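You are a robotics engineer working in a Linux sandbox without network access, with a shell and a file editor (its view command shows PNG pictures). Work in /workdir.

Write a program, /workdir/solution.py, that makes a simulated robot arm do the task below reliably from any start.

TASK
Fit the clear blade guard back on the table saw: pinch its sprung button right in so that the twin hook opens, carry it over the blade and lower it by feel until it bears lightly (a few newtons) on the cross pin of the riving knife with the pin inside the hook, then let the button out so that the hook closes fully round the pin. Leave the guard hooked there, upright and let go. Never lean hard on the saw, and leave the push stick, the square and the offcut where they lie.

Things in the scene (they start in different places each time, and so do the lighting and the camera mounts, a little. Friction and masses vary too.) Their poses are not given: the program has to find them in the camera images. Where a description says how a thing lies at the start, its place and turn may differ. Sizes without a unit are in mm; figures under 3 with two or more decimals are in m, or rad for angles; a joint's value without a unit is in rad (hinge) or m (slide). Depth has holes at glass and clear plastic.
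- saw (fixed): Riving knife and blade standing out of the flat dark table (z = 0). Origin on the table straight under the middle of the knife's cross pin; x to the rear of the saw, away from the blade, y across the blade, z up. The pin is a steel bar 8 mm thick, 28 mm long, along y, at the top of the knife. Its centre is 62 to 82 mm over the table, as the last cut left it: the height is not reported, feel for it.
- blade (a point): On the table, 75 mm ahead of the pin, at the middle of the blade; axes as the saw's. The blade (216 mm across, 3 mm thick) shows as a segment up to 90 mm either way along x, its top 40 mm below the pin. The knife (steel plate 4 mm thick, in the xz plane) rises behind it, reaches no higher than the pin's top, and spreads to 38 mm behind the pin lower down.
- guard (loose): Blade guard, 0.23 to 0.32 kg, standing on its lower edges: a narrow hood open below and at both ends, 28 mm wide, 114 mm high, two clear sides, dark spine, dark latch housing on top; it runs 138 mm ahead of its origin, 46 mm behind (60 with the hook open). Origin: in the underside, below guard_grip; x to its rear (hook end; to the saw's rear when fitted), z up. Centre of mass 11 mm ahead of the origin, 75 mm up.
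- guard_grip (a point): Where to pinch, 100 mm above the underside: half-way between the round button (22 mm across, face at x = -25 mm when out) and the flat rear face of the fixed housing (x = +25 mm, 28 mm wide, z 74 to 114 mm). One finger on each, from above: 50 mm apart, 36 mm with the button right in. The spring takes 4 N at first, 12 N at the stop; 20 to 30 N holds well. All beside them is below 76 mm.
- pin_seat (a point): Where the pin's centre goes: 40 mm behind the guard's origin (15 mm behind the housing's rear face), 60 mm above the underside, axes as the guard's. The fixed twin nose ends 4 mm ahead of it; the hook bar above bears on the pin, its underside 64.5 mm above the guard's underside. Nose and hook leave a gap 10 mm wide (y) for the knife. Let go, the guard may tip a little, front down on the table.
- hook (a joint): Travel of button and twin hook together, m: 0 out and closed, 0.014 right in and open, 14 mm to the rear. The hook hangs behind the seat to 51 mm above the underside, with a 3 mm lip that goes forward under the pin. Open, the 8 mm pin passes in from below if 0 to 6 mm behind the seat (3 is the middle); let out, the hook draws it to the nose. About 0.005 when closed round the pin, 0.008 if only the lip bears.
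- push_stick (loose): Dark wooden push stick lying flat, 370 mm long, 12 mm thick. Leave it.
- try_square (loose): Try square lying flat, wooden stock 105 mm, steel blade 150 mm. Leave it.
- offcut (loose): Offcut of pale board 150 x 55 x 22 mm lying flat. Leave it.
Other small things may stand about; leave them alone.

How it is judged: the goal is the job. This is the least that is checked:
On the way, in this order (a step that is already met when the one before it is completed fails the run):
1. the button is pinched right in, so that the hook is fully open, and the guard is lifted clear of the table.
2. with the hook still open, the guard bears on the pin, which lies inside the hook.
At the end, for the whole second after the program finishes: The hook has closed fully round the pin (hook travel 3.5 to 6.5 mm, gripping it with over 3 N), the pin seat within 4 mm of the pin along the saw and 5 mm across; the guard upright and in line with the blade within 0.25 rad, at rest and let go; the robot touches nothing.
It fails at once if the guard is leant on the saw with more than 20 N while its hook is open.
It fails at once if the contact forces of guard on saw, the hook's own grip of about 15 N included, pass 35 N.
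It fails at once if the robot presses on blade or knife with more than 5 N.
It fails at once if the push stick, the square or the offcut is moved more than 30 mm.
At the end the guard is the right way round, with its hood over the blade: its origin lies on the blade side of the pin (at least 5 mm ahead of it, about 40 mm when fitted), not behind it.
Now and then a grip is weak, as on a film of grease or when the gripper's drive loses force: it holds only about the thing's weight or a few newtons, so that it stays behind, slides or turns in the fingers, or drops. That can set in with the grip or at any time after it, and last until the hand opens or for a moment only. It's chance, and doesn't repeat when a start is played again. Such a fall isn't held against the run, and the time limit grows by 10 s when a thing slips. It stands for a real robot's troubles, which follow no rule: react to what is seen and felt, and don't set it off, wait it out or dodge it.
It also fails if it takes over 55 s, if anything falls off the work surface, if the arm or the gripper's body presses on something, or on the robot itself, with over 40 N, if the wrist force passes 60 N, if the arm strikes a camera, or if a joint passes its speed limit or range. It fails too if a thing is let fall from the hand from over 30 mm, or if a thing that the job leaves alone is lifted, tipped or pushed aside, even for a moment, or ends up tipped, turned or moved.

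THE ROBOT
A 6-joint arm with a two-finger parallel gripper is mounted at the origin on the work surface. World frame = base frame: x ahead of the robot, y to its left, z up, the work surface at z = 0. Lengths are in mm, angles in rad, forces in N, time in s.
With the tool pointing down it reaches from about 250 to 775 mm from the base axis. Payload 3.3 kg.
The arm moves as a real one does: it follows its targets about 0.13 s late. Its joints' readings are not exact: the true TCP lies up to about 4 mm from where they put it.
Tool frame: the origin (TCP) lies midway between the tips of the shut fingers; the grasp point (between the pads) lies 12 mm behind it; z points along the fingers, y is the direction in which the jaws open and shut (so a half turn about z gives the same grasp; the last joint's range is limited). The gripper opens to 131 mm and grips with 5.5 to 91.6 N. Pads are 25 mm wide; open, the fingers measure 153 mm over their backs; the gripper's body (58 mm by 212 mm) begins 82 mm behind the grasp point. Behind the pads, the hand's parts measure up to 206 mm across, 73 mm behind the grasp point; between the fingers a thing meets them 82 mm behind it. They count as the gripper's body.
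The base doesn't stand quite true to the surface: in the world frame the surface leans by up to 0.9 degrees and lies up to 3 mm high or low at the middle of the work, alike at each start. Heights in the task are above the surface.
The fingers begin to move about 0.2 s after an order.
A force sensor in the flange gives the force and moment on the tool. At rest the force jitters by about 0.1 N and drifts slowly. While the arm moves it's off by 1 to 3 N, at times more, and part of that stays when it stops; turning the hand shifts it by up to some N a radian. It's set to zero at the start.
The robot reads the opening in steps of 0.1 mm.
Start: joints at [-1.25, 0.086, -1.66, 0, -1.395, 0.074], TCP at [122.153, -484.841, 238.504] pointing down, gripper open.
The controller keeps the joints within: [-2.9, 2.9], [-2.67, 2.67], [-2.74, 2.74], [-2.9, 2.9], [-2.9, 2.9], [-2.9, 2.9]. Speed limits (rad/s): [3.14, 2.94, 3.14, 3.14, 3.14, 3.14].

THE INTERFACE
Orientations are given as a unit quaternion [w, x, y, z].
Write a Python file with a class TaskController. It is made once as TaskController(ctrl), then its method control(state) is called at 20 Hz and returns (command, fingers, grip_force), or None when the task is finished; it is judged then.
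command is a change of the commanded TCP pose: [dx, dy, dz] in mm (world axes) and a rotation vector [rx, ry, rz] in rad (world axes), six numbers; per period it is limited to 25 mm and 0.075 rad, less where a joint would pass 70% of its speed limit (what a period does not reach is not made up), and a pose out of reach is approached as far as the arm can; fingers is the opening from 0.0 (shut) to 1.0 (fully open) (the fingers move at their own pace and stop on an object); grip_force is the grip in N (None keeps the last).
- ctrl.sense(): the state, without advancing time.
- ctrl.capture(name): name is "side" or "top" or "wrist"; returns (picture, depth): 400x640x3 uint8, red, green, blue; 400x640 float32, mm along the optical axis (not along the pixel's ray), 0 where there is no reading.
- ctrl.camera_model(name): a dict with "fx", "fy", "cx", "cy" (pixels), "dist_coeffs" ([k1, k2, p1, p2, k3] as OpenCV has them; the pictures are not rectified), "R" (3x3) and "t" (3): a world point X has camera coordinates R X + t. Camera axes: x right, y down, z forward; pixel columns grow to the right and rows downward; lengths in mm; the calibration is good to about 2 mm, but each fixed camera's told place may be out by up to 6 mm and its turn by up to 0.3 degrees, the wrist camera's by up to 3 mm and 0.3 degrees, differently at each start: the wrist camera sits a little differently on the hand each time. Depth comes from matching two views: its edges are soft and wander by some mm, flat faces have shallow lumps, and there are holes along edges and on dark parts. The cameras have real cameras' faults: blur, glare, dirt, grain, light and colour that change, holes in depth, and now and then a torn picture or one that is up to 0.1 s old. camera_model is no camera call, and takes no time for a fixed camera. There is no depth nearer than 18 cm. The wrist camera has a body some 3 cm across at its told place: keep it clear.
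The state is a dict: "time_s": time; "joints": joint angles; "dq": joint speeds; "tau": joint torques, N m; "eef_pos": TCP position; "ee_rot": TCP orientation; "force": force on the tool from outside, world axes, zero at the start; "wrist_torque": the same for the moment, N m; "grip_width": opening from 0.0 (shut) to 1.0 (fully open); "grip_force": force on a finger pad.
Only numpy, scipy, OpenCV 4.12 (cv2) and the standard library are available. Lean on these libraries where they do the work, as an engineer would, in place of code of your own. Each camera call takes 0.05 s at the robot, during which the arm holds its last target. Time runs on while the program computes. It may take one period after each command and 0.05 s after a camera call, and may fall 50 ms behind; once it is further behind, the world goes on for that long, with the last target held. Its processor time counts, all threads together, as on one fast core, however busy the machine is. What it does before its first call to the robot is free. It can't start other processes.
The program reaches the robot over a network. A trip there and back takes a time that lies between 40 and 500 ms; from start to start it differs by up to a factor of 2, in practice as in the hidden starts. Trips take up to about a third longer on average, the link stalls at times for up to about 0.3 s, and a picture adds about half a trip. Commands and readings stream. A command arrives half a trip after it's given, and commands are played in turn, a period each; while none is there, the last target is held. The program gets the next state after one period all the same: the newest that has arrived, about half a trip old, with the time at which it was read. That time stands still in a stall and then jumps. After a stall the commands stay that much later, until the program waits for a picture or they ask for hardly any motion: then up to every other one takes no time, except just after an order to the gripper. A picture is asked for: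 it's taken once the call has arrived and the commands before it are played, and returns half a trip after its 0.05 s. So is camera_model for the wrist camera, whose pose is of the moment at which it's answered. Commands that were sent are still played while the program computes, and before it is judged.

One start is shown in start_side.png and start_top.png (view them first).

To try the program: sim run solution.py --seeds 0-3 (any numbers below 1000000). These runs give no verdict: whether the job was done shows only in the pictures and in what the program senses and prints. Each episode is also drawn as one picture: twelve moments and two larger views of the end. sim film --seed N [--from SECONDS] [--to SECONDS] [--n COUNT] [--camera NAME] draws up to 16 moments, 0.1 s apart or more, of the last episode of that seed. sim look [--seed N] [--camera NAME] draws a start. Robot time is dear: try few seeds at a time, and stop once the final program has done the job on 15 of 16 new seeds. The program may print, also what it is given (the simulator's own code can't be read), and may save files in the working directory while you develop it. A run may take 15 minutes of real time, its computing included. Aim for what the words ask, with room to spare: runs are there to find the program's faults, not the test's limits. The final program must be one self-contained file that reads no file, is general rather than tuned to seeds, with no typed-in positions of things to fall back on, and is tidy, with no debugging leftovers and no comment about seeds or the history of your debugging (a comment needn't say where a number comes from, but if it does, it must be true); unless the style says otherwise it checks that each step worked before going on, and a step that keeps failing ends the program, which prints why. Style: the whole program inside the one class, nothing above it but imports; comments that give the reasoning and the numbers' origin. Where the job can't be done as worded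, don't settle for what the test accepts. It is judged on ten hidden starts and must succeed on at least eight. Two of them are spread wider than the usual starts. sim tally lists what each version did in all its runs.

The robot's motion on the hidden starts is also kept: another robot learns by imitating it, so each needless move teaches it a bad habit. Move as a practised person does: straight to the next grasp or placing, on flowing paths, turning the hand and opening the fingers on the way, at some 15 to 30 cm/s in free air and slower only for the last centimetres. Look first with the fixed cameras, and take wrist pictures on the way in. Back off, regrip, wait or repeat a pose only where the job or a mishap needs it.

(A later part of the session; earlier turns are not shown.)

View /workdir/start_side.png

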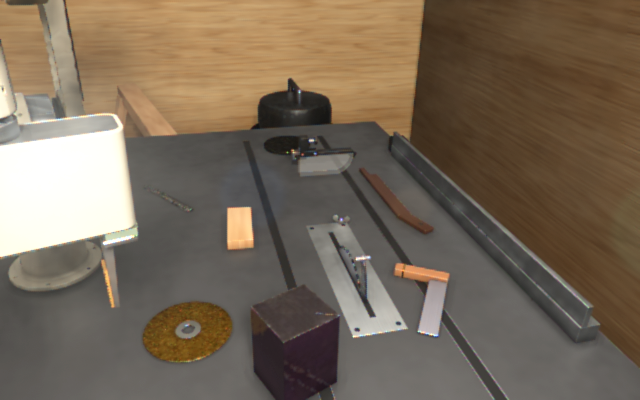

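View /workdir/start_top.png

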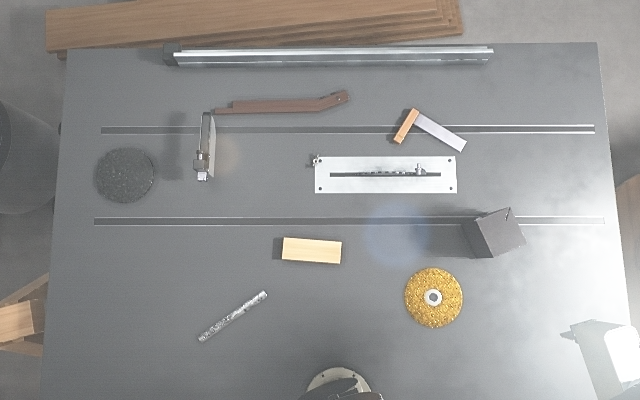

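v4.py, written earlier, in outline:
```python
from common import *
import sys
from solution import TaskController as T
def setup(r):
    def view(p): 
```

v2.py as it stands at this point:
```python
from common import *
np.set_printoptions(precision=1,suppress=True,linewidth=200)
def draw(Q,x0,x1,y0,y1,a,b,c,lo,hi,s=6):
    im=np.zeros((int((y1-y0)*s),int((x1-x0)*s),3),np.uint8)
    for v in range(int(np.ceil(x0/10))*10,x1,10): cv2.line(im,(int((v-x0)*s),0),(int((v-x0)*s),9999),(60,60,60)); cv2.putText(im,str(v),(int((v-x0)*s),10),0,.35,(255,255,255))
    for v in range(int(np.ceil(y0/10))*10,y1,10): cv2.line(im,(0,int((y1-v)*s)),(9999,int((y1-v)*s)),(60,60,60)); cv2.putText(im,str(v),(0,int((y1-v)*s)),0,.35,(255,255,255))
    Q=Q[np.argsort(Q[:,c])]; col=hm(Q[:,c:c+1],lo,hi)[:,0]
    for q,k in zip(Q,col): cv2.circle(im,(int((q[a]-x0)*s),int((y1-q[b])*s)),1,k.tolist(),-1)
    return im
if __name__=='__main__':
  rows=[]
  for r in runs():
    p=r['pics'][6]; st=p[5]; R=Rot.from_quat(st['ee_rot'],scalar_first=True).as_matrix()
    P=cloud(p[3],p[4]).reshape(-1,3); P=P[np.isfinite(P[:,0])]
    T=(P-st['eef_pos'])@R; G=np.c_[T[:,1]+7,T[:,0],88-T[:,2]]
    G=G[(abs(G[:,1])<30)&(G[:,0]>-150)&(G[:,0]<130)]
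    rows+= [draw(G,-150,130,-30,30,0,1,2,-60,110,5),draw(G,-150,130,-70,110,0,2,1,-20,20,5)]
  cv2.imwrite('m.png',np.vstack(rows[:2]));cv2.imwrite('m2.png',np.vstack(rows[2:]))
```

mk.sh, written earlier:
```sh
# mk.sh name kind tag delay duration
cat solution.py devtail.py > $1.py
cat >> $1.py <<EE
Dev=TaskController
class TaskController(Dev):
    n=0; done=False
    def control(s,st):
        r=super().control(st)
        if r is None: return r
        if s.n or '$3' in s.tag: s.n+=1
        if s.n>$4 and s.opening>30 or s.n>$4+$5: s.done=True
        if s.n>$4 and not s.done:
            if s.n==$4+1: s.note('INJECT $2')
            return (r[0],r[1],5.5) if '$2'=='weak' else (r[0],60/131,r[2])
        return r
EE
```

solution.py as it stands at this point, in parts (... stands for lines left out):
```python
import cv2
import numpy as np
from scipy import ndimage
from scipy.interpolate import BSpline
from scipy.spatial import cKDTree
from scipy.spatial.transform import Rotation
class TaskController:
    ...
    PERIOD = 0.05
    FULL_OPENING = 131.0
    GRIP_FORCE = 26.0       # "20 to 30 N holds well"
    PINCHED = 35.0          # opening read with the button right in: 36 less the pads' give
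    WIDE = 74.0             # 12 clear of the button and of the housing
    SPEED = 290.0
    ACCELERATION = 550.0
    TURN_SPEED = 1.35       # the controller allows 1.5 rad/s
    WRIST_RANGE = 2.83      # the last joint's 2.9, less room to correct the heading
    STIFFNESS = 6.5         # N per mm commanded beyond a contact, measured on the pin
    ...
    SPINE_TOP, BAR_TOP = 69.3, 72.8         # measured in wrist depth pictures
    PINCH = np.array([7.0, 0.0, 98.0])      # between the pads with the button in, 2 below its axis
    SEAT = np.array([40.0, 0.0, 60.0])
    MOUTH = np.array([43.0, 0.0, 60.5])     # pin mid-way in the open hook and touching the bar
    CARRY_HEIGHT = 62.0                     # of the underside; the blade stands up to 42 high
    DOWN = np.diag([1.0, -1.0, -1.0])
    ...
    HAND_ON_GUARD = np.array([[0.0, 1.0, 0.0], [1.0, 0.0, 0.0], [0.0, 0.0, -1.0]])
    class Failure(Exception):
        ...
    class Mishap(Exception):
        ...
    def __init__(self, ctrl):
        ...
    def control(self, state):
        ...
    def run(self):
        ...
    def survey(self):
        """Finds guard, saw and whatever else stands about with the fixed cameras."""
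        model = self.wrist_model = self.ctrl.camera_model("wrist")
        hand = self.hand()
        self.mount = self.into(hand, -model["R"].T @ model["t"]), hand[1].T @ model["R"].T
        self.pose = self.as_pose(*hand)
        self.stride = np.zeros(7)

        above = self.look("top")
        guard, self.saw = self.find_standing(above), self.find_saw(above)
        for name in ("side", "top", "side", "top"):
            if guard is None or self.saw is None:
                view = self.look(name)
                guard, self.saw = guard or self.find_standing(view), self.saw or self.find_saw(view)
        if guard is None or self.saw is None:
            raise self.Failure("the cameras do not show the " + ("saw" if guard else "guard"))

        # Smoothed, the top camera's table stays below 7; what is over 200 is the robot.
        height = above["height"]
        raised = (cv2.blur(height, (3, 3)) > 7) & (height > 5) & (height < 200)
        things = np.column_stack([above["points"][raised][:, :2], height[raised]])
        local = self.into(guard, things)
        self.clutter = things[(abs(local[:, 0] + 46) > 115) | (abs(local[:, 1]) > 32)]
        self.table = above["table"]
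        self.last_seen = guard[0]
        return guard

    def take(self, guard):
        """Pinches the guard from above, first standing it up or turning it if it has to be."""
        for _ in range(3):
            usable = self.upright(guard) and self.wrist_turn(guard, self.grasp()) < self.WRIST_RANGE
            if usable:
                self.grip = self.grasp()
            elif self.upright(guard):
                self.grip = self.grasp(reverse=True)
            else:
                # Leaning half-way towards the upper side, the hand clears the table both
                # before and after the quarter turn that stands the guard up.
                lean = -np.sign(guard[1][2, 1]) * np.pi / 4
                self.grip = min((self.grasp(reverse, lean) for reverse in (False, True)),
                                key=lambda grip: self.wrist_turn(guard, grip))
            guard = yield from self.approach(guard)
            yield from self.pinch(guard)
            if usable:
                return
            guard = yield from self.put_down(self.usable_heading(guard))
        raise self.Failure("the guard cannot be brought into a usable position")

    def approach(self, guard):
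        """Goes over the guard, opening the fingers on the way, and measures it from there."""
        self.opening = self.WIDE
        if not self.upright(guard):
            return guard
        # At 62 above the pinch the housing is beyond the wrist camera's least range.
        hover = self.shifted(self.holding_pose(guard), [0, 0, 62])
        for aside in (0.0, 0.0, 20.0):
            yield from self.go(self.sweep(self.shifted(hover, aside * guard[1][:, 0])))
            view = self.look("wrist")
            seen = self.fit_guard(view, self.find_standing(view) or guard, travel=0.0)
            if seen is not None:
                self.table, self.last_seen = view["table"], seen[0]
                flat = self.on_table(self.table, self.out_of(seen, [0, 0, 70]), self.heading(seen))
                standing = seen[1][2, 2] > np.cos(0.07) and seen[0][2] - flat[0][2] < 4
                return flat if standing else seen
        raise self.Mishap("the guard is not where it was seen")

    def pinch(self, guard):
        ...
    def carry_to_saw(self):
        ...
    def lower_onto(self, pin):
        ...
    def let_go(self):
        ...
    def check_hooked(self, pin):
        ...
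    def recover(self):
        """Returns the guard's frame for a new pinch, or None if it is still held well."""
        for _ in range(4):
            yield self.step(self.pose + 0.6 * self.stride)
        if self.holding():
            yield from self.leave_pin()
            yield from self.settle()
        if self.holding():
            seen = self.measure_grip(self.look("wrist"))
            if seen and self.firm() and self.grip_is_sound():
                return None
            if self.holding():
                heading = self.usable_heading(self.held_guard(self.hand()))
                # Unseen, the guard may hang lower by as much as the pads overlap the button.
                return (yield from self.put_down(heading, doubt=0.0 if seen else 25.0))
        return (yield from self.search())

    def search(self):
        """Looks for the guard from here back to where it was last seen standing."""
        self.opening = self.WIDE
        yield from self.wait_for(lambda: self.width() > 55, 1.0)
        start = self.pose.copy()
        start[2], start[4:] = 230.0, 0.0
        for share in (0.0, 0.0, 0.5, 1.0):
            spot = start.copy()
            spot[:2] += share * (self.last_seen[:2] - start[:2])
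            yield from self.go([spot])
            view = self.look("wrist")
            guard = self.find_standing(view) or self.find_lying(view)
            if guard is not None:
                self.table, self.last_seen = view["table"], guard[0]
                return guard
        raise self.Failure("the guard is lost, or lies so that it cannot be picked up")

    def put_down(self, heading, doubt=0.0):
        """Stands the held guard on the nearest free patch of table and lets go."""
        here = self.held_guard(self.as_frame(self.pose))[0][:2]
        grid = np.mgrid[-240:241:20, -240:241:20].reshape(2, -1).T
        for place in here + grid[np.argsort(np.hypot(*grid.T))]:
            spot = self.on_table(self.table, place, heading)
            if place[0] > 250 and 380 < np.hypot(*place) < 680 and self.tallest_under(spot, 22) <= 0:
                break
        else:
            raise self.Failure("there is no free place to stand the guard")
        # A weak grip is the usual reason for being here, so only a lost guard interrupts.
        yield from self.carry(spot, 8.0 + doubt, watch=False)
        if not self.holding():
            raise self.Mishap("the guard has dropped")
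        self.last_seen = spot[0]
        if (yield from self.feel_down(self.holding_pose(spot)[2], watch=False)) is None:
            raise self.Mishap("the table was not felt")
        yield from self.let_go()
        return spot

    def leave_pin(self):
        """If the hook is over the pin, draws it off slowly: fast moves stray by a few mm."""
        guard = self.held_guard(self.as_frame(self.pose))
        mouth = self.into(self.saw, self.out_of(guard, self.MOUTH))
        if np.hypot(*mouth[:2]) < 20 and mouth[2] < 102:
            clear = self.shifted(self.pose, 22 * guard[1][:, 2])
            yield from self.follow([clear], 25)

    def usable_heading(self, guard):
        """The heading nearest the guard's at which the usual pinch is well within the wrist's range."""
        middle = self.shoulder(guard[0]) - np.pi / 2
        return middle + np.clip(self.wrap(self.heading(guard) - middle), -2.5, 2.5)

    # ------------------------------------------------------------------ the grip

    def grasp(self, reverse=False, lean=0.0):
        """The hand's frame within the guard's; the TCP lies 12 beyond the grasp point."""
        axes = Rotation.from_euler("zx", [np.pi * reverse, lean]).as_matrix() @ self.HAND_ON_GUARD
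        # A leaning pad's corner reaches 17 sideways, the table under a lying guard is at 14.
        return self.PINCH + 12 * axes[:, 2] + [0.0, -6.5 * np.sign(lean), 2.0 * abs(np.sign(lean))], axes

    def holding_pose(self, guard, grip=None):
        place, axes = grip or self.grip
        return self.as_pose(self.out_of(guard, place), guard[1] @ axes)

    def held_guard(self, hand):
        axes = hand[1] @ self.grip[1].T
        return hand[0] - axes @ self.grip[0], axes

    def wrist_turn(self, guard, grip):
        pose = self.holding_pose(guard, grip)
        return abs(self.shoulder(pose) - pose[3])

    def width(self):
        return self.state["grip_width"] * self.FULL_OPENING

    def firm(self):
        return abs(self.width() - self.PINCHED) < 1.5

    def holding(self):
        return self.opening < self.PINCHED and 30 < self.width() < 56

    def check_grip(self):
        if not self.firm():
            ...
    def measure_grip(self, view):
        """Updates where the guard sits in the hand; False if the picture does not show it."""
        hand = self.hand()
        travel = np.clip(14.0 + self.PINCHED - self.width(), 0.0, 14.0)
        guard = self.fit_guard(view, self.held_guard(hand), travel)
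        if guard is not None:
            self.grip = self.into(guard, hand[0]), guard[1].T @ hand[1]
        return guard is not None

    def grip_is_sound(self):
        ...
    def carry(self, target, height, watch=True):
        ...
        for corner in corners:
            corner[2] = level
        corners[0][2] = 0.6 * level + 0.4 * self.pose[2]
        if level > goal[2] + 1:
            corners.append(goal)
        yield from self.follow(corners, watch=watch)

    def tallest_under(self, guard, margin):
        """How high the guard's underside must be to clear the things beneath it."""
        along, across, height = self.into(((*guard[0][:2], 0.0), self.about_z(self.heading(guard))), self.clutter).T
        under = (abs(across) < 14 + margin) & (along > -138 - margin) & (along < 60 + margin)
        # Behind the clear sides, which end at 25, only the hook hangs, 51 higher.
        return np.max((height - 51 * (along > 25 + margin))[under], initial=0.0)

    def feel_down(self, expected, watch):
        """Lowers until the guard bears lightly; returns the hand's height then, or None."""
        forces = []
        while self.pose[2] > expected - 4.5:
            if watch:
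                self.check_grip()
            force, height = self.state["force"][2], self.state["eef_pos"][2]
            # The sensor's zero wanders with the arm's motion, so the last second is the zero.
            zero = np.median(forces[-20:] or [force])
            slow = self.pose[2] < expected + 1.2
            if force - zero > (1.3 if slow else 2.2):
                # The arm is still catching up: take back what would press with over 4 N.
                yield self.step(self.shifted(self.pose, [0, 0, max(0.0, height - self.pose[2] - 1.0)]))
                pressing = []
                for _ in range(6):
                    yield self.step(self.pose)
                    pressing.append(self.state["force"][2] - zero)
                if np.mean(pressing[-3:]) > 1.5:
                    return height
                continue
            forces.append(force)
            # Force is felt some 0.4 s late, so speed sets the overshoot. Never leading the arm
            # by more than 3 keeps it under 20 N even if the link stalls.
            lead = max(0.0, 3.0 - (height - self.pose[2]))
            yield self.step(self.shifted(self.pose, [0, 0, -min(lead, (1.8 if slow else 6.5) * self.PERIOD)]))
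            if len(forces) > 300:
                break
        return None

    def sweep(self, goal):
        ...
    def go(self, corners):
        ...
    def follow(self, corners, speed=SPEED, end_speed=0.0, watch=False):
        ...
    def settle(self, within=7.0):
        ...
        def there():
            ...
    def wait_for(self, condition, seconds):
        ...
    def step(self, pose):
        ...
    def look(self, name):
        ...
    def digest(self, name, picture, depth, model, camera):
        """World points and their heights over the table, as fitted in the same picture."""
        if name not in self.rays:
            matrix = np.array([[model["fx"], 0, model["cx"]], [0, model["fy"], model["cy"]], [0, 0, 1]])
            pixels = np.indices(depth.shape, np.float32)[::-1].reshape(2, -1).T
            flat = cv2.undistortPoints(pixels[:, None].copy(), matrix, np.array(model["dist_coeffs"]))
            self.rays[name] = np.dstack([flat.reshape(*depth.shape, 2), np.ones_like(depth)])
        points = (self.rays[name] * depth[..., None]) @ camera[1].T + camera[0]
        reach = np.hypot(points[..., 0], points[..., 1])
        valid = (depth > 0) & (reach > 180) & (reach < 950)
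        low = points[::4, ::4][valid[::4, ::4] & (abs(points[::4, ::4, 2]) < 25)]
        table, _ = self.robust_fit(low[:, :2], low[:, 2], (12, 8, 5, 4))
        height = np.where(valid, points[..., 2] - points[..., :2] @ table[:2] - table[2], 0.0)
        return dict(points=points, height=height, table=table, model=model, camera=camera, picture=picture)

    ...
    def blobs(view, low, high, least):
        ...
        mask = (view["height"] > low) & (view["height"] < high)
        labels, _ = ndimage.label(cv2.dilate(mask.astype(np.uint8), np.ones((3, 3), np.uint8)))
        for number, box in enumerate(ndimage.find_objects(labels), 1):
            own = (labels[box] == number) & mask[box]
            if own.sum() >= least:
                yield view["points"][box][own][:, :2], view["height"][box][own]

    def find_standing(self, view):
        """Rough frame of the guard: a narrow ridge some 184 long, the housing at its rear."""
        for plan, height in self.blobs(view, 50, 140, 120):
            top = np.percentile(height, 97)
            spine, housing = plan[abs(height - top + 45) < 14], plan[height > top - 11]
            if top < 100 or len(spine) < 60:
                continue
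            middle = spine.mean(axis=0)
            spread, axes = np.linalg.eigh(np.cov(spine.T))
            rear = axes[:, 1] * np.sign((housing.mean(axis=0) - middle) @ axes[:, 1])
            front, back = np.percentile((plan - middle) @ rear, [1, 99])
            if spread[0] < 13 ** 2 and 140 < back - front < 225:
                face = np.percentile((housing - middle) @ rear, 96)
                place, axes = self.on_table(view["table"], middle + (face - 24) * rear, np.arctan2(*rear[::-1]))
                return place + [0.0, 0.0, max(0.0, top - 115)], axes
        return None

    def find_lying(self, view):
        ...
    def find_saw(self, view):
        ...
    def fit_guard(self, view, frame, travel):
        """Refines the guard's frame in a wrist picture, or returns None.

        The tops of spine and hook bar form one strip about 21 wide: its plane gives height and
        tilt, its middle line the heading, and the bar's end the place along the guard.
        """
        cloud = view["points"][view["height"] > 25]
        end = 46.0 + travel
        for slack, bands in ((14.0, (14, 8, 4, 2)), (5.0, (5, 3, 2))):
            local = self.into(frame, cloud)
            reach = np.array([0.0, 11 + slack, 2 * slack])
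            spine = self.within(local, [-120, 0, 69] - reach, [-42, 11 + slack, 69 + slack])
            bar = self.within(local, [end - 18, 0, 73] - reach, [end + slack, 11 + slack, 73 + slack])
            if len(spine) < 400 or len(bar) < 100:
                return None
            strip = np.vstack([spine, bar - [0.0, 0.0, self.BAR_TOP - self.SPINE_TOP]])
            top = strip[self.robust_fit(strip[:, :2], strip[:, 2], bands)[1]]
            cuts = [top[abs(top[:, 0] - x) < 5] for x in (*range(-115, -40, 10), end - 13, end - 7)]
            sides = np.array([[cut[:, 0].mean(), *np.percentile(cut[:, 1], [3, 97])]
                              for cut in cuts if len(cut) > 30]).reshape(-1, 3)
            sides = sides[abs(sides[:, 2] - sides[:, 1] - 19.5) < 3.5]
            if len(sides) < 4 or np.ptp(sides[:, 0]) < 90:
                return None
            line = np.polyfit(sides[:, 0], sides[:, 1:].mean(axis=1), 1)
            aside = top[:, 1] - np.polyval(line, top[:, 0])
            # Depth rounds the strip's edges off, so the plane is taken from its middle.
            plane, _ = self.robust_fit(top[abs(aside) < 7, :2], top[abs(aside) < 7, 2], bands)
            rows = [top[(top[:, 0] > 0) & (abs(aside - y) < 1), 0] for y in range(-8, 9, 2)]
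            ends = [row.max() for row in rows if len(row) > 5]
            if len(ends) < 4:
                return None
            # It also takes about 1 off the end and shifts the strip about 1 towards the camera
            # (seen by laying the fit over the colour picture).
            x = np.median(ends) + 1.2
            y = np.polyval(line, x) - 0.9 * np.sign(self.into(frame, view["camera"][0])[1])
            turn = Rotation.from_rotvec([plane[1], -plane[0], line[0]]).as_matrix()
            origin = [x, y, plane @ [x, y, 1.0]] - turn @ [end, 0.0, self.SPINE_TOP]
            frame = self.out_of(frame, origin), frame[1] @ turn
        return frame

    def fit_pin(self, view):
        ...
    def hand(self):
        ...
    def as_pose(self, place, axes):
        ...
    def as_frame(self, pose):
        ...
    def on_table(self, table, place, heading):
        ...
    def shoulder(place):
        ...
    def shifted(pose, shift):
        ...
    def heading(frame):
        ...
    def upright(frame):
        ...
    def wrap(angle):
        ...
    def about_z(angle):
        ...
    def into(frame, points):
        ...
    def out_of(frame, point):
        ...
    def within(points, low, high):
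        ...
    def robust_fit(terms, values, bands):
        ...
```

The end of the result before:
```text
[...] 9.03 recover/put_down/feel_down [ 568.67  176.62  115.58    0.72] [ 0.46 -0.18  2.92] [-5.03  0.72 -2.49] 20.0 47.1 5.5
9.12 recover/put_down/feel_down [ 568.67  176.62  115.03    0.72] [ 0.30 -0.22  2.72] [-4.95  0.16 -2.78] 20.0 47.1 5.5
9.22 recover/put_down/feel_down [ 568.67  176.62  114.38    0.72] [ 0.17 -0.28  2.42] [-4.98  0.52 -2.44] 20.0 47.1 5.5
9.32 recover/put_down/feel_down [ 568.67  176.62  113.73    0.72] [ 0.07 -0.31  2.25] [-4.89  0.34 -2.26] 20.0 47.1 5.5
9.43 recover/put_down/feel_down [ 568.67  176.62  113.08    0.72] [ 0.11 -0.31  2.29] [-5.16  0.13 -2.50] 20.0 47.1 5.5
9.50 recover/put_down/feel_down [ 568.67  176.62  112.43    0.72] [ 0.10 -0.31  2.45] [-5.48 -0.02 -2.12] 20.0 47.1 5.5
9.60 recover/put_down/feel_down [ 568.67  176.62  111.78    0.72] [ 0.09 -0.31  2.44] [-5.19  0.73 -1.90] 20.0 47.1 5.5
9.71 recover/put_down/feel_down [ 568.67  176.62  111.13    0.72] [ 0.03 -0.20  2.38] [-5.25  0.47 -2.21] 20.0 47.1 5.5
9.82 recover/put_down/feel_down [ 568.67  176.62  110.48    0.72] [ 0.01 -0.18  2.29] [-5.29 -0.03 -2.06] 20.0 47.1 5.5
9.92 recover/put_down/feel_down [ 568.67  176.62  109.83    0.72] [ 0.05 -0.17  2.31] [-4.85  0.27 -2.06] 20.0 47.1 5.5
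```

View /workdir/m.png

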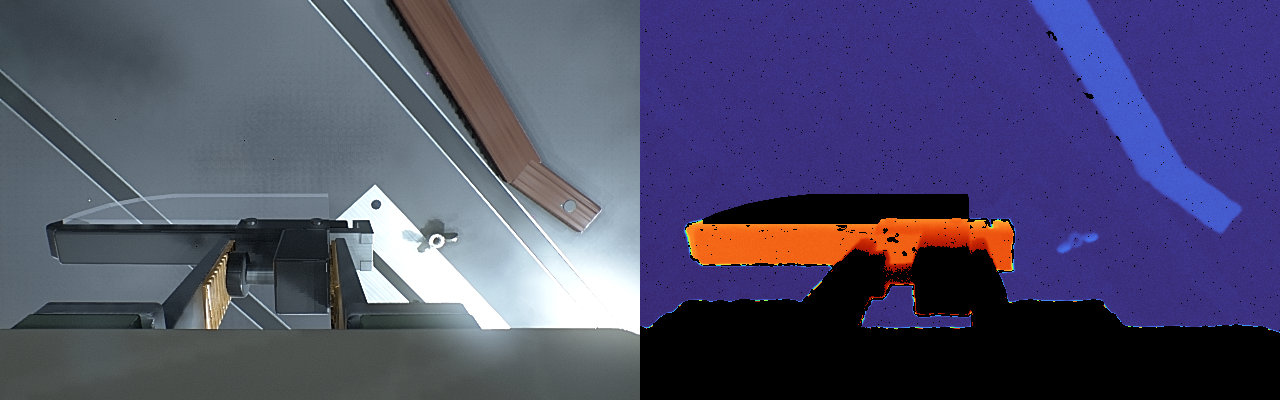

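```bash
cd /workdir; cat > v5.py <<'E'
from v4 import *
from v2 import draw
r=pickle.load(open(glob.glob('d/r*0533925959.pkl')[0],'rb'));p=r['pics'][2]
t,view=setup(r); g=t.find_standing(view(r['pics'][0])); C=r['clutter']
L=t.into(g,C); print(L[(abs(L[:,0])<200)&(abs(L[:,1])<100)&(C[:,2]>25)].round())
v=view(p); f=t.held_guard(t.hand()); G=t.into(f,v['points'][v['height']>25]); G=G[abs(G[:,1])<30]
cv2.imwrite('m.png',np.vstack([draw(G,-150,80,-30,30,0,1,2,40,110,5),draw(G,-150,80,30,110,0,2,1,-20,20,5)]))
for r in runs('r')[1:]:
    z=[l['p'][2] for l in r['log'] if 'carry_to_saw' in l['tag']]; print('%.0f'%(max(z)-z[-1]),end=' ')
E
python3 v5.py
```

View /workdir/m.png

```text
[[ 39.  43.  37.]
 [ 40.  41.  34.]
 [ 33.  39.  55.]
 [ 32.  33.  66.]
 [ 32.  46.  36.]
 [ 28.  42.  46.]
 [ 21.  44.  37.]
 [ 11.  44.  29.]
 [  8.  36.  32.]
 [  5.  35.  30.]
 [ -9.  40.  30.]
 [-12.  38.  35.]]
0 0 0 0 0 0 0 16 0 0 0 0 0 0 15 0
```

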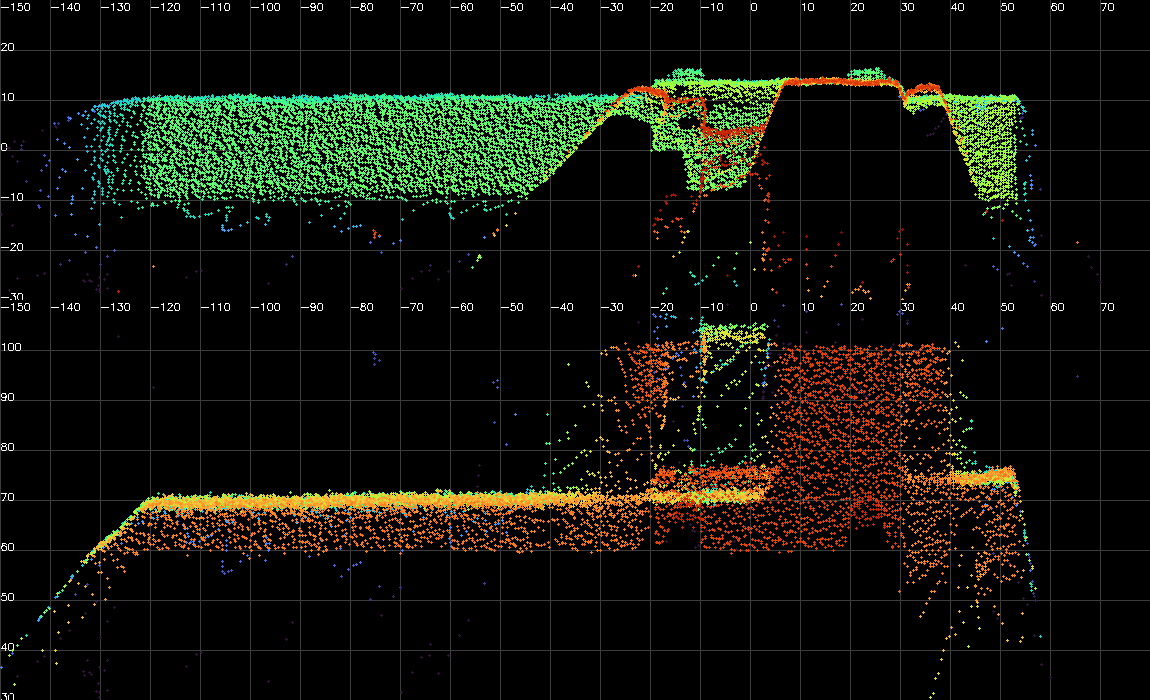

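```bash
cd /workdir; python3 - <<'E'
s=open('solution.py').read()
def rep(a,b):
    global s
    assert s.count(a)==1,a
    s=s.replace(a,b)
def between(a,b,new):
    global s
    i=s.index(a); j=s.index(b,i); s=s[:i]+new+s[j:]
between("        # Smoothed, the top camera's","        self.table = above",'''        # The rest is to be kept clear of. Smoothed, the top camera's table stays below 7; what
        # is over 200 is the robot; the guard's soft outline is some 3 pixels wide.
        height = above["height"]
        own = np.all(abs(self.into(guard, above["points"]) - [-46, 0, 70]) < [110, 28, 62], axis=2)
        own = cv2.dilate(own.astype(np.uint8), np.ones((7, 7), np.uint8)) > 0
        raised = (cv2.blur(height, (3, 3)) > 7) & (height > 5) & (height < 200) & ~own
        self.clutter = np.column_stack([above["points"][raised][:, :2], height[raised]])
''')
between("    def take(self","    def approach(",'''    def take(self, guard):
        """Pinches the guard from above, first standing it up or turning it if it has to be."""
        for _ in range(4):
            self.grip, ready, stand = self.grasp(), False, True
            if not self.upright(guard):
                # Leaning half-way, the hand clears the table both before and after the quarter
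                # turn that stands the guard up. With no room for that, it is first moved as it lies.
                self.grip = self.lying_grasp(guard, np.pi / 4)
                if self.grip is None:
                    self.grip, stand = self.lying_grasp(guard, np.pi / 2), False
                if self.grip is None:
                    raise self.Failure("the fallen guard lies where the fingers cannot get round it")
            elif self.wrist_turn(guard, self.grip) < self.WRIST_RANGE:
                ready = True
            else:
                # Pinched the other way round, the wrist would run out of range at the saw instead.
                self.grip = self.grasp(reverse=True)
            guard = yield from self.approach(guard)
            yield from self.pinch(guard)
            if ready:
                return
            guard = yield from self.put_down(stand)
        raise self.Failure("the guard cannot be brought into a usable position")

''')
rep('''                heading = self.usable_heading(self.held_guard(self.hand()))
''','')
rep("self.put_down(heading, doubt=","self.put_down(doubt=")
between("    def put_down(","        # A weak grip is the usual",'''    def put_down(self, stand=True, doubt=0.0):
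        """Sets the held guard on the nearest free patch of table, standing or lying, and lets go."""
        held = self.held_guard(self.as_frame(self.pose))
        # The nearest heading at which the usual pinch is well within the wrist's range.
        middle = self.shoulder(held[0]) - np.pi / 2
        heading = middle + np.clip(self.wrap(self.heading(held) - middle), -2.45, 2.45)
        roll = Rotation.from_rotvec([0.0 if stand else np.sign(held[1][2, 1]) * np.pi / 2, 0.0, 0.0])
        grid = np.mgrid[-300:301:25, -300:301:25].reshape(2, -1).T
        for place in held[0][:2] + grid[np.argsort(np.hypot(*grid.T))]:
            if place[0] < 250 or not 380 < np.hypot(*place) < 680:
                continue
            origin, axes = self.on_table(self.table, place, heading)
            spot = origin + [0.0, 0.0, 0.0 if stand else 14.0], axes @ roll.as_matrix()
            if (self.tallest_under(spot, 22) <= 0 and self.has_room(spot, self.grip)
                    and (stand or self.lying_grasp(spot, np.pi / 4))):
                break
        else:
            raise self.Failure("there is no free place for the guard")
''')
between("    def usable_heading(","    # ------------------------------------------------------------------ the grip","")
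between("    def grasp(","    def holding_pose(",'''    def grasp(self, reverse=False, lean=0.0):
        """The hand's frame within the guard's; the TCP lies 12 beyond the grasp point."""
        axes = Rotation.from_euler("zx", [np.pi * reverse, lean]).as_matrix() @ self.HAND_ON_GUARD
        # A pad's corner reaches up to 17 down, while a lying guard's middle is only 14 high.
        raised = [0.0, -6.5 * np.sign(lean), 2.0] if lean else 0.0
        return self.PINCH + raised + 12 * axes[:, 2], axes

    def lying_grasp(self, guard, lean):
        """The grasp from a lying guard's upper side that turns the wrist least, or None if hemmed in."""
        grips = [self.grasp(reverse, -np.sign(guard[1][2, 1]) * lean) for reverse in (False, True)]
        grips = [grip for grip in grips if self.wrist_turn(guard, grip) < 2.3 and self.has_room(guard, grip)]
        return min(grips, key=lambda grip: self.wrist_turn(guard, grip), default=None)

    def has_room(self, guard, grip):
        """Whether the open fingers, the hand's body and the camera are clear of the things about."""
        hand = self.out_of(guard, grip[0]), guard[1] @ grip[1]
        near = self.within(self.clutter, [*hand[0][:2] - 350, 12.0], [*hand[0][:2] + 350, np.inf])
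        local = self.into(hand, np.vstack([near * [1, 1, share] for share in (0.4, 0.7, 1.0)]))
        fingers = [-18, -60, -94], [18, 60, 4]
        body = [-44, -120, -450], [44, 120, -70]
        camera = self.mount[0] - [35, 35, 200], self.mount[0] + 35
        return all(len(self.within(local, *box)) < 4 for box in (fingers, body, camera))

''')
between("    def tallest_under(","    def feel_down(",'''    def tallest_under(self, guard, margin):
        """How high the guard's underside must be to clear the things beneath it."""
        axes = self.about_z(self.heading(guard))
        along, across, height = self.into((guard[0] * [1, 1, 0], axes), self.clutter).T
        sideways = 57 * guard[1][:, 2] @ axes[:, 1]     # to the middle of a guard that leans or lies
        under = (abs(across - sideways) < 14 + abs(sideways) + margin) & (abs(along + 39) < 99 + margin)
        # Behind the clear sides, which end at 25, only the hook hangs, 51 higher.
        return np.max((height - 51 * guard[1][2, 2] * (along > 25 + margin))[under], initial=0.0)

''')
rep("(*range(-115, -40, 10), end - 13, end - 7)","(*range(-115, -40, 10), end - 12, end - 5)")
rep("np.ptp(sides[:, 0]) < 90","np.ptp(sides[:, 0]) < 55")
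rep('''        guard = self.fit_guard(view, self.held_guard(hand), travel)
''','''        # The housing stays against the rear pad, however far the button has come out.
        self.grip = np.r_[travel / 2, self.grip[0][1:]], self.grip[1]
        guard = self.fit_guard(view, self.held_guard(hand), travel)
''')
open('solution.py','w').write(s)
E
cat >> v5.py <<'E'
r=pickle.load(open(glob.glob('d/r*0533925959.pkl')[0],'rb'));p=r['pics'][2]
t,view=setup(r); v=view(p); print(t.measure_grip(v),t.grip)
E
python3 v5.py | tail -4
cat solution.py devtail.py > dev.py; sh mk.sh fb drop carry_to_saw 20 8
sim run dev.py --seeds 24-24 | grep -v -E "printed" ; sim run fb.py --seeds 8-8 | grep -v -E "printed"
```

```text
 [-12.  38.  35.]]
0 0 0 0 0 0 0 16 0 0 0 0 0 0 15 0 True (array([ 0.8, -0.1, 84.7]), array([[ 0.,  1., -0.],
       [ 1., -0.,  0.],
       [ 0., -0., -1.]]))
seed 24: ran (29.97 s, 0.07 s of it while the program computed)
  peaks (forces smoothed over 0.04 s; joint_speed as a share of its limit): {'wrist_N': 11.69, 'joint_speed': 0.48}
    0.24 guard [533.568 405.978  -2.38 ] j6 3.07 saw [ 509.182 -182.19    -5.85 ] -1.59 12036 1
    10.55 touch 0.17 peak 4.8 end 4.1 dur 2.9
    12.60 release jump 0.1 at w 35.0 maxF 3.9
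    20.82 grip True [ 1.848  2.924 -3.231] [ 0.005 -0.002 -0.003]
    20.82 pin h 74.2 vs coarse [ 7.671 -4.513] 0.023
    26.11 touch 0.15 peak 4.7 end 4.3 dur 4.2
    28.38 release jump -5.1 at w 42.4 maxF 6.3
    28.63 hooked miss [0.167 0.16  0.598] [-0.003 -0.1   -0.004]
    The guard is hooked on the pin.
    /workdir/d/r1799215122337177472.pkl
seed 24 drawn, picture: /workdir/pics/film_35_24.png
1 run
seed 8: ran (10.39 s, 0.12 s of it while the program computed)
  peaks (forces smoothed over 0.04 s; joint_speed as a share of its limit): {'wrist_N': 3.7, 'joint_speed': 0.55}
    0.36 guard [411.915 228.857   1.378] j6 1.60 saw [ 510.209 -125.499   -0.707] -1.49 12349 1
    7.01 INJECT drop
    Mishap: the grip has let the button out
    Stopped: the fallen guard lies where the fingers cannot get round it
    /workdir/d/r1799215131622904594.pkl
seed 8 drawn, picture: /workdir/pics/film_36_8.png
1 run
```

```bash
cd /workdir; cat > v6.py <<'E'
from v4 import *
r=pickle.load(open(glob.glob(f'd/r*{sys.argv[1]}.pkl')[0],'rb'));p=r['pics'][int(sys.argv[2])]
t,view=setup(r); t.clutter=r['clutter']; v=view(p); g=t.find_lying(v); print(g)
h=t.hand(); m=p[4]; t.mount=t.into(h,-m['R'].T@m['t']),None
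im=p[2][...,::-1].copy()
for q in proj(m,t.clutter[(t.clutter[:,2]>12)&(np.hypot(*(t.clutter[:,:2]-h[0][:2]).T)<300)]): cv2.circle(im,tuple(q.round().astype(int).tolist()),0,(0,255,0))
if g is not None:
  s=np.sign(g[1][2,1])*14
  for pts in ([[0,s,60],[25,s,60],[25,s,114],[0,s,114]],[[-128,s,60],[0,s,60],[0,s,70],[-128,s,70]]):
    cv2.polylines(im,[proj(m,[t.out_of(g,a) for a in pts]).round().astype(np.int32)],True,(0,0,255))
  for lean in (np.pi/4,np.pi/2):
   for rev in (0,1):
    gr=t.grasp(rev,-np.sign(g[1][2,1])*lean); print(lean,rev,t.wrist_turn(g,gr),t.has_room(g,gr))
cv2.imwrite('m.png',cv2.resize(np.vstack([im,hm(v['height'],-5,80)]),None,fx=1.6,fy=1.6))
E
python3 v6.py 1622904594 -1
```

View /workdir/m.png

View /workdir/pics/film_35_24.png

```text
(array([390.01,  45.05,  11.02]), array([[-0.72,  0.  ,  0.7 ],
       [-0.7 , -0.  , -0.72],
       [ 0.  , -1.  ,  0.  ]]))
0.7853981633974483 0 0.8263920081301581 False
0.7853981633974483 1 2.315200645459635 False
1.5707963267948966 0 0.8126433851977408 False
1.5707963267948966 1 2.3289492683920523 False
```

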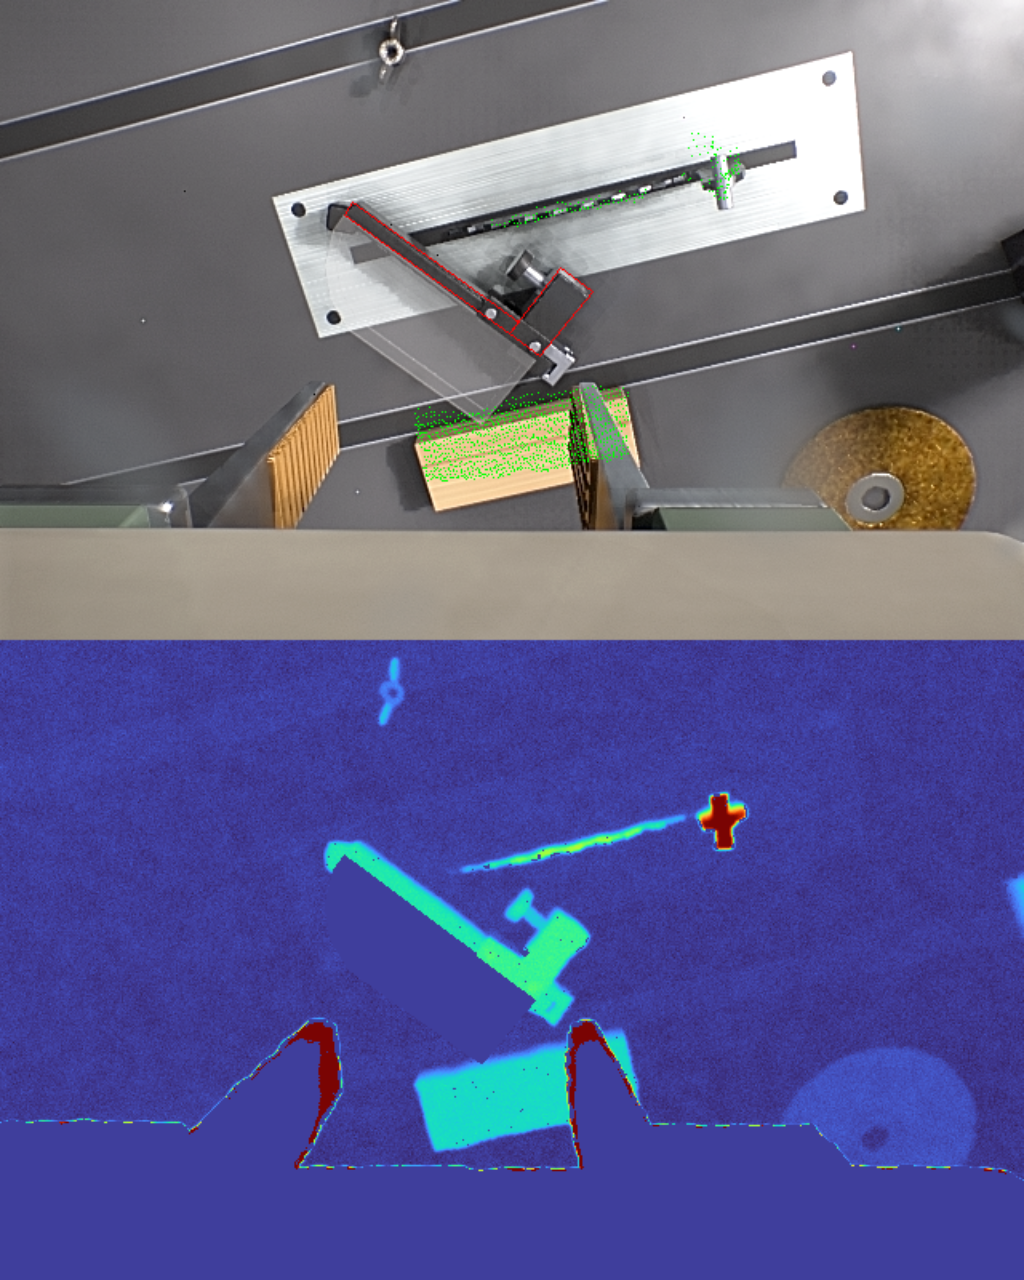

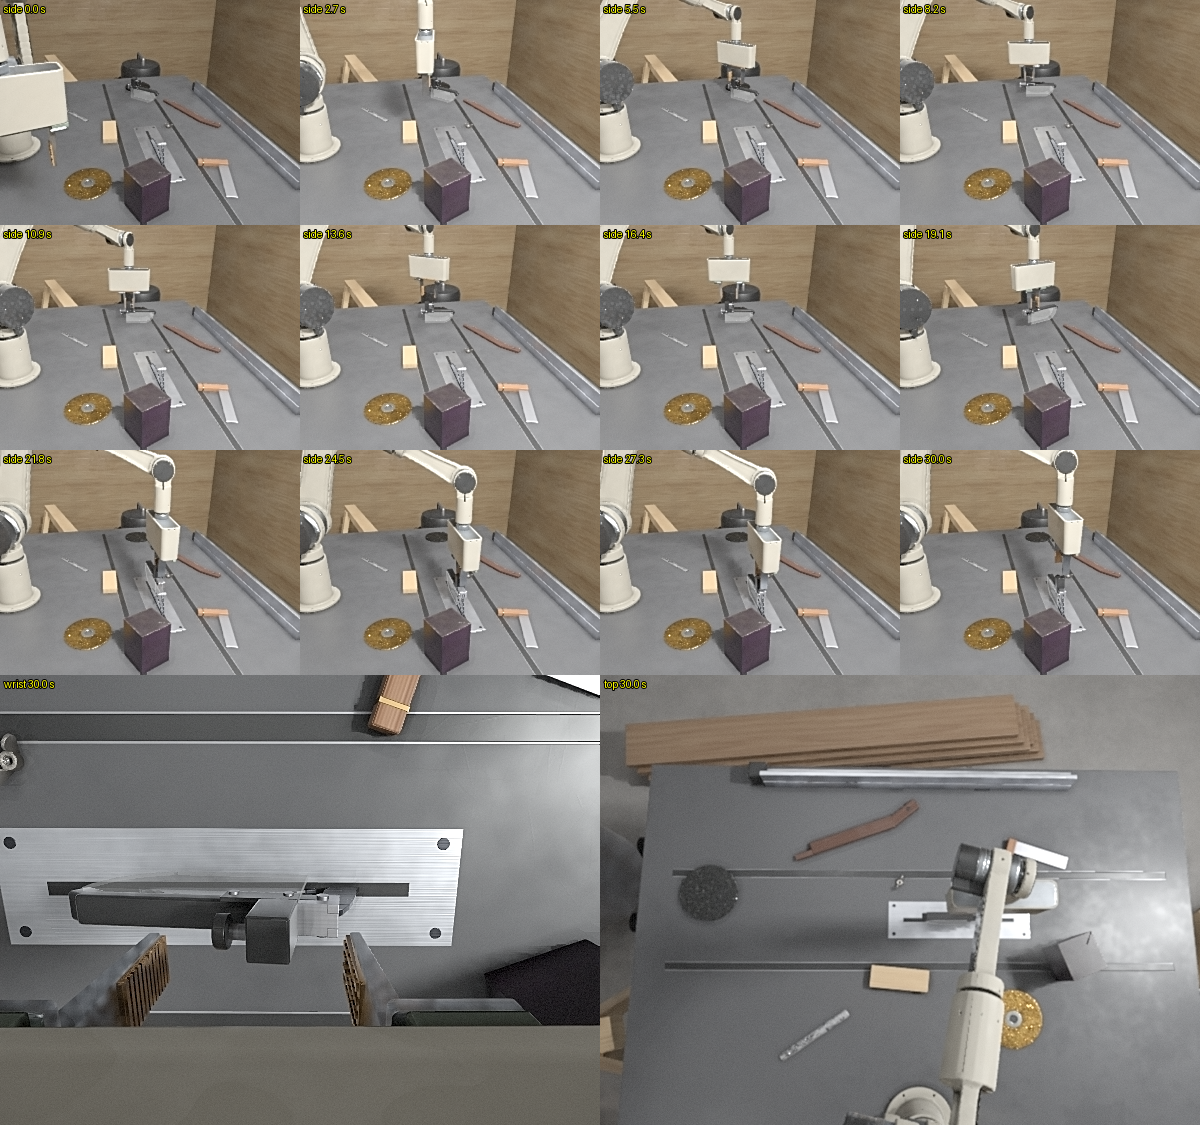

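```bash
cd /workdir; python3 - <<'E'
s=open('solution.py').read()
def rep(a,b):
    global s
    assert s.count(a)==1,a
    s=s.replace(a,b)
def between(a,b,new):
    global s
    i=s.index(a); j=s.index(b,i); s=s[:i]+new+s[j:]
between("        # The rest is to be kept","        self.table = above",'''        self.clutter = self.other_things(above, guard)
''')
rep('''    def find_standing(self''','''    def other_things(self, view, guard):
        """Points (x, y, height) on all that stands on the table, but for guard and robot."""
        points, height = view["points"], view["height"]
        own = np.all(abs(self.into(guard, points) - [-42, 0, 70]) < [114, 28, 62], axis=2)
        own = (own | (self.into(view["hand"], points)[..., 2] < 8)) & (height > 15)
        # Soft outlines are some 3 pixels wide. Smoothed, the table's noise stays below 7.
        own = cv2.dilate(own.astype(np.uint8), np.ones((7, 7), np.uint8)) > 0
        raised = (cv2.blur(height, (3, 3)) > 7) & (height > 5) & (height < 200) & ~own
        return np.column_stack([points[raised][:, :2], height[raised]])

    def find_standing(self''')
rep("return dict(points=points, height=height, table=table, model=model, camera=camera, picture=picture)",
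"""return dict(points=points, height=height, table=table, picture=picture,
                    model=model, camera=camera, hand=self.hand())""")
rep('''                self.table, self.last_seen = view["table"], seen[0]
''','''                self.table, self.last_seen, self.close_up = view["table"], seen[0], (view, seen)
''')
rep('''                self.table, self.last_seen = view["table"], guard[0]
''','''                self.table, self.last_seen, self.close_up = view["table"], guard[0], (view, guard)
''')
rep('''            self.grip = self.into(guard, hand[0]), guard[1].T @ hand[1]
''','''            self.grip = self.into(guard, hand[0]), guard[1].T @ hand[1]
            self.close_up = view, guard
''')
rep('''        held = self.held_guard(self.as_frame(self.pose))
''','''        # The latest wrist picture adds things too small for the top camera.
        self.clutter = np.vstack([self.clutter, self.other_things(*self.close_up)[::3]])
        held = self.held_guard(self.as_frame(self.pose))
''')
rep('''        grid = np.mgrid[-300''','''        grid = np.mgrid[-300''')
open('solution.py','w').write(s)
E
sh mk.sh fb drop carry_to_saw 17 8; sh mk.sh fc weak feel_down 40 999
sim run fb.py --seeds 7-7 | grep -v -E "printed"; sim run fc.py --seeds 9-9 | grep -v -E "printed"
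```

```text
seed 7: ran (9.97 s, 0.07 s of it while the program computed)
  peaks (forces smoothed over 0.04 s; joint_speed as a share of its limit): {'wrist_N': 3.85, 'joint_speed': 0.23}
    0.28 guard [580.923 322.392  -4.107] j6 -0.65 saw [ 540.789 -135.606   -6.077] -1.67 11992 1
    6.97 INJECT drop
    Mishap: the grip has let the button out
    Stopped: the fallen guard lies where the fingers cannot get round it
    /workdir/d/r1799215184903487543.pkl
seed 7 drawn, picture: /workdir/pics/film_37_7.png
1 run
seed 9: ran (32.92 s, 0.08 s of it while the program computed)
  peaks (forces smoothed over 0.04 s; joint_speed as a share of its limit): {'wrist_N': 7.71, 'joint_speed': 0.55}
    0.23 guard [650.992 213.263  -0.446] j6 1.80 saw [ 566.018 -195.819   -2.018] -1.52 11584 1
    8.49 grip True [-1.195  0.354 -2.93 ] [ 0.003 -0.004  0.002]
    8.49 pin h 77.2 vs coarse [ 1.648 -7.718] 0.027
    11.54 INJECT weak
    Mishap: the grip has let the button out
    13.11 grip True [-8.542 -0.37  -2.971] [-0.001 -0.003 -0.002]
    17.40 touch 0.36 peak 4.7 end 4.0 dur 2.6
    19.43 release jump -0.1 at w 47.1 maxF 4.2
    23.77 grip True [-1.888 -0.76  -0.842] [-0.004  0.003  0.001]
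    23.77 pin h 77.2 vs coarse [0.787 0.142] 0.001
    29.23 touch -0.57 peak 3.8 end 3.4 dur 4.5
    31.38 release jump -5.6 at w 43.7 maxF 5.9
    31.58 hooked miss [-0.402 -0.013  1.118] [ 0.002 -0.124 -0.002]
    The guard is hooked on the pin.
    /workdir/d/r1799215207384915903.pkl
seed 9 drawn, picture: /workdir/pics/film_38_9.png
1 run
```

```bash
cd /workdir; python3 v6.py 4903487543 -1
```

View /workdir/m.png

```text
(array([628.23, -45.82,  14.72]), array([[-0.87,  0.  ,  0.5 ],
       [ 0.5 , -0.  ,  0.87],
       [ 0.  ,  1.  ,  0.  ]]))
0.7853981633974483 0 2.203119458413509 False
0.7853981633974483 1 0.9384731951762841 False
1.5707963267948966 0 2.213295802168686 False
1.5707963267948966 1 0.9282968514211066 False
```

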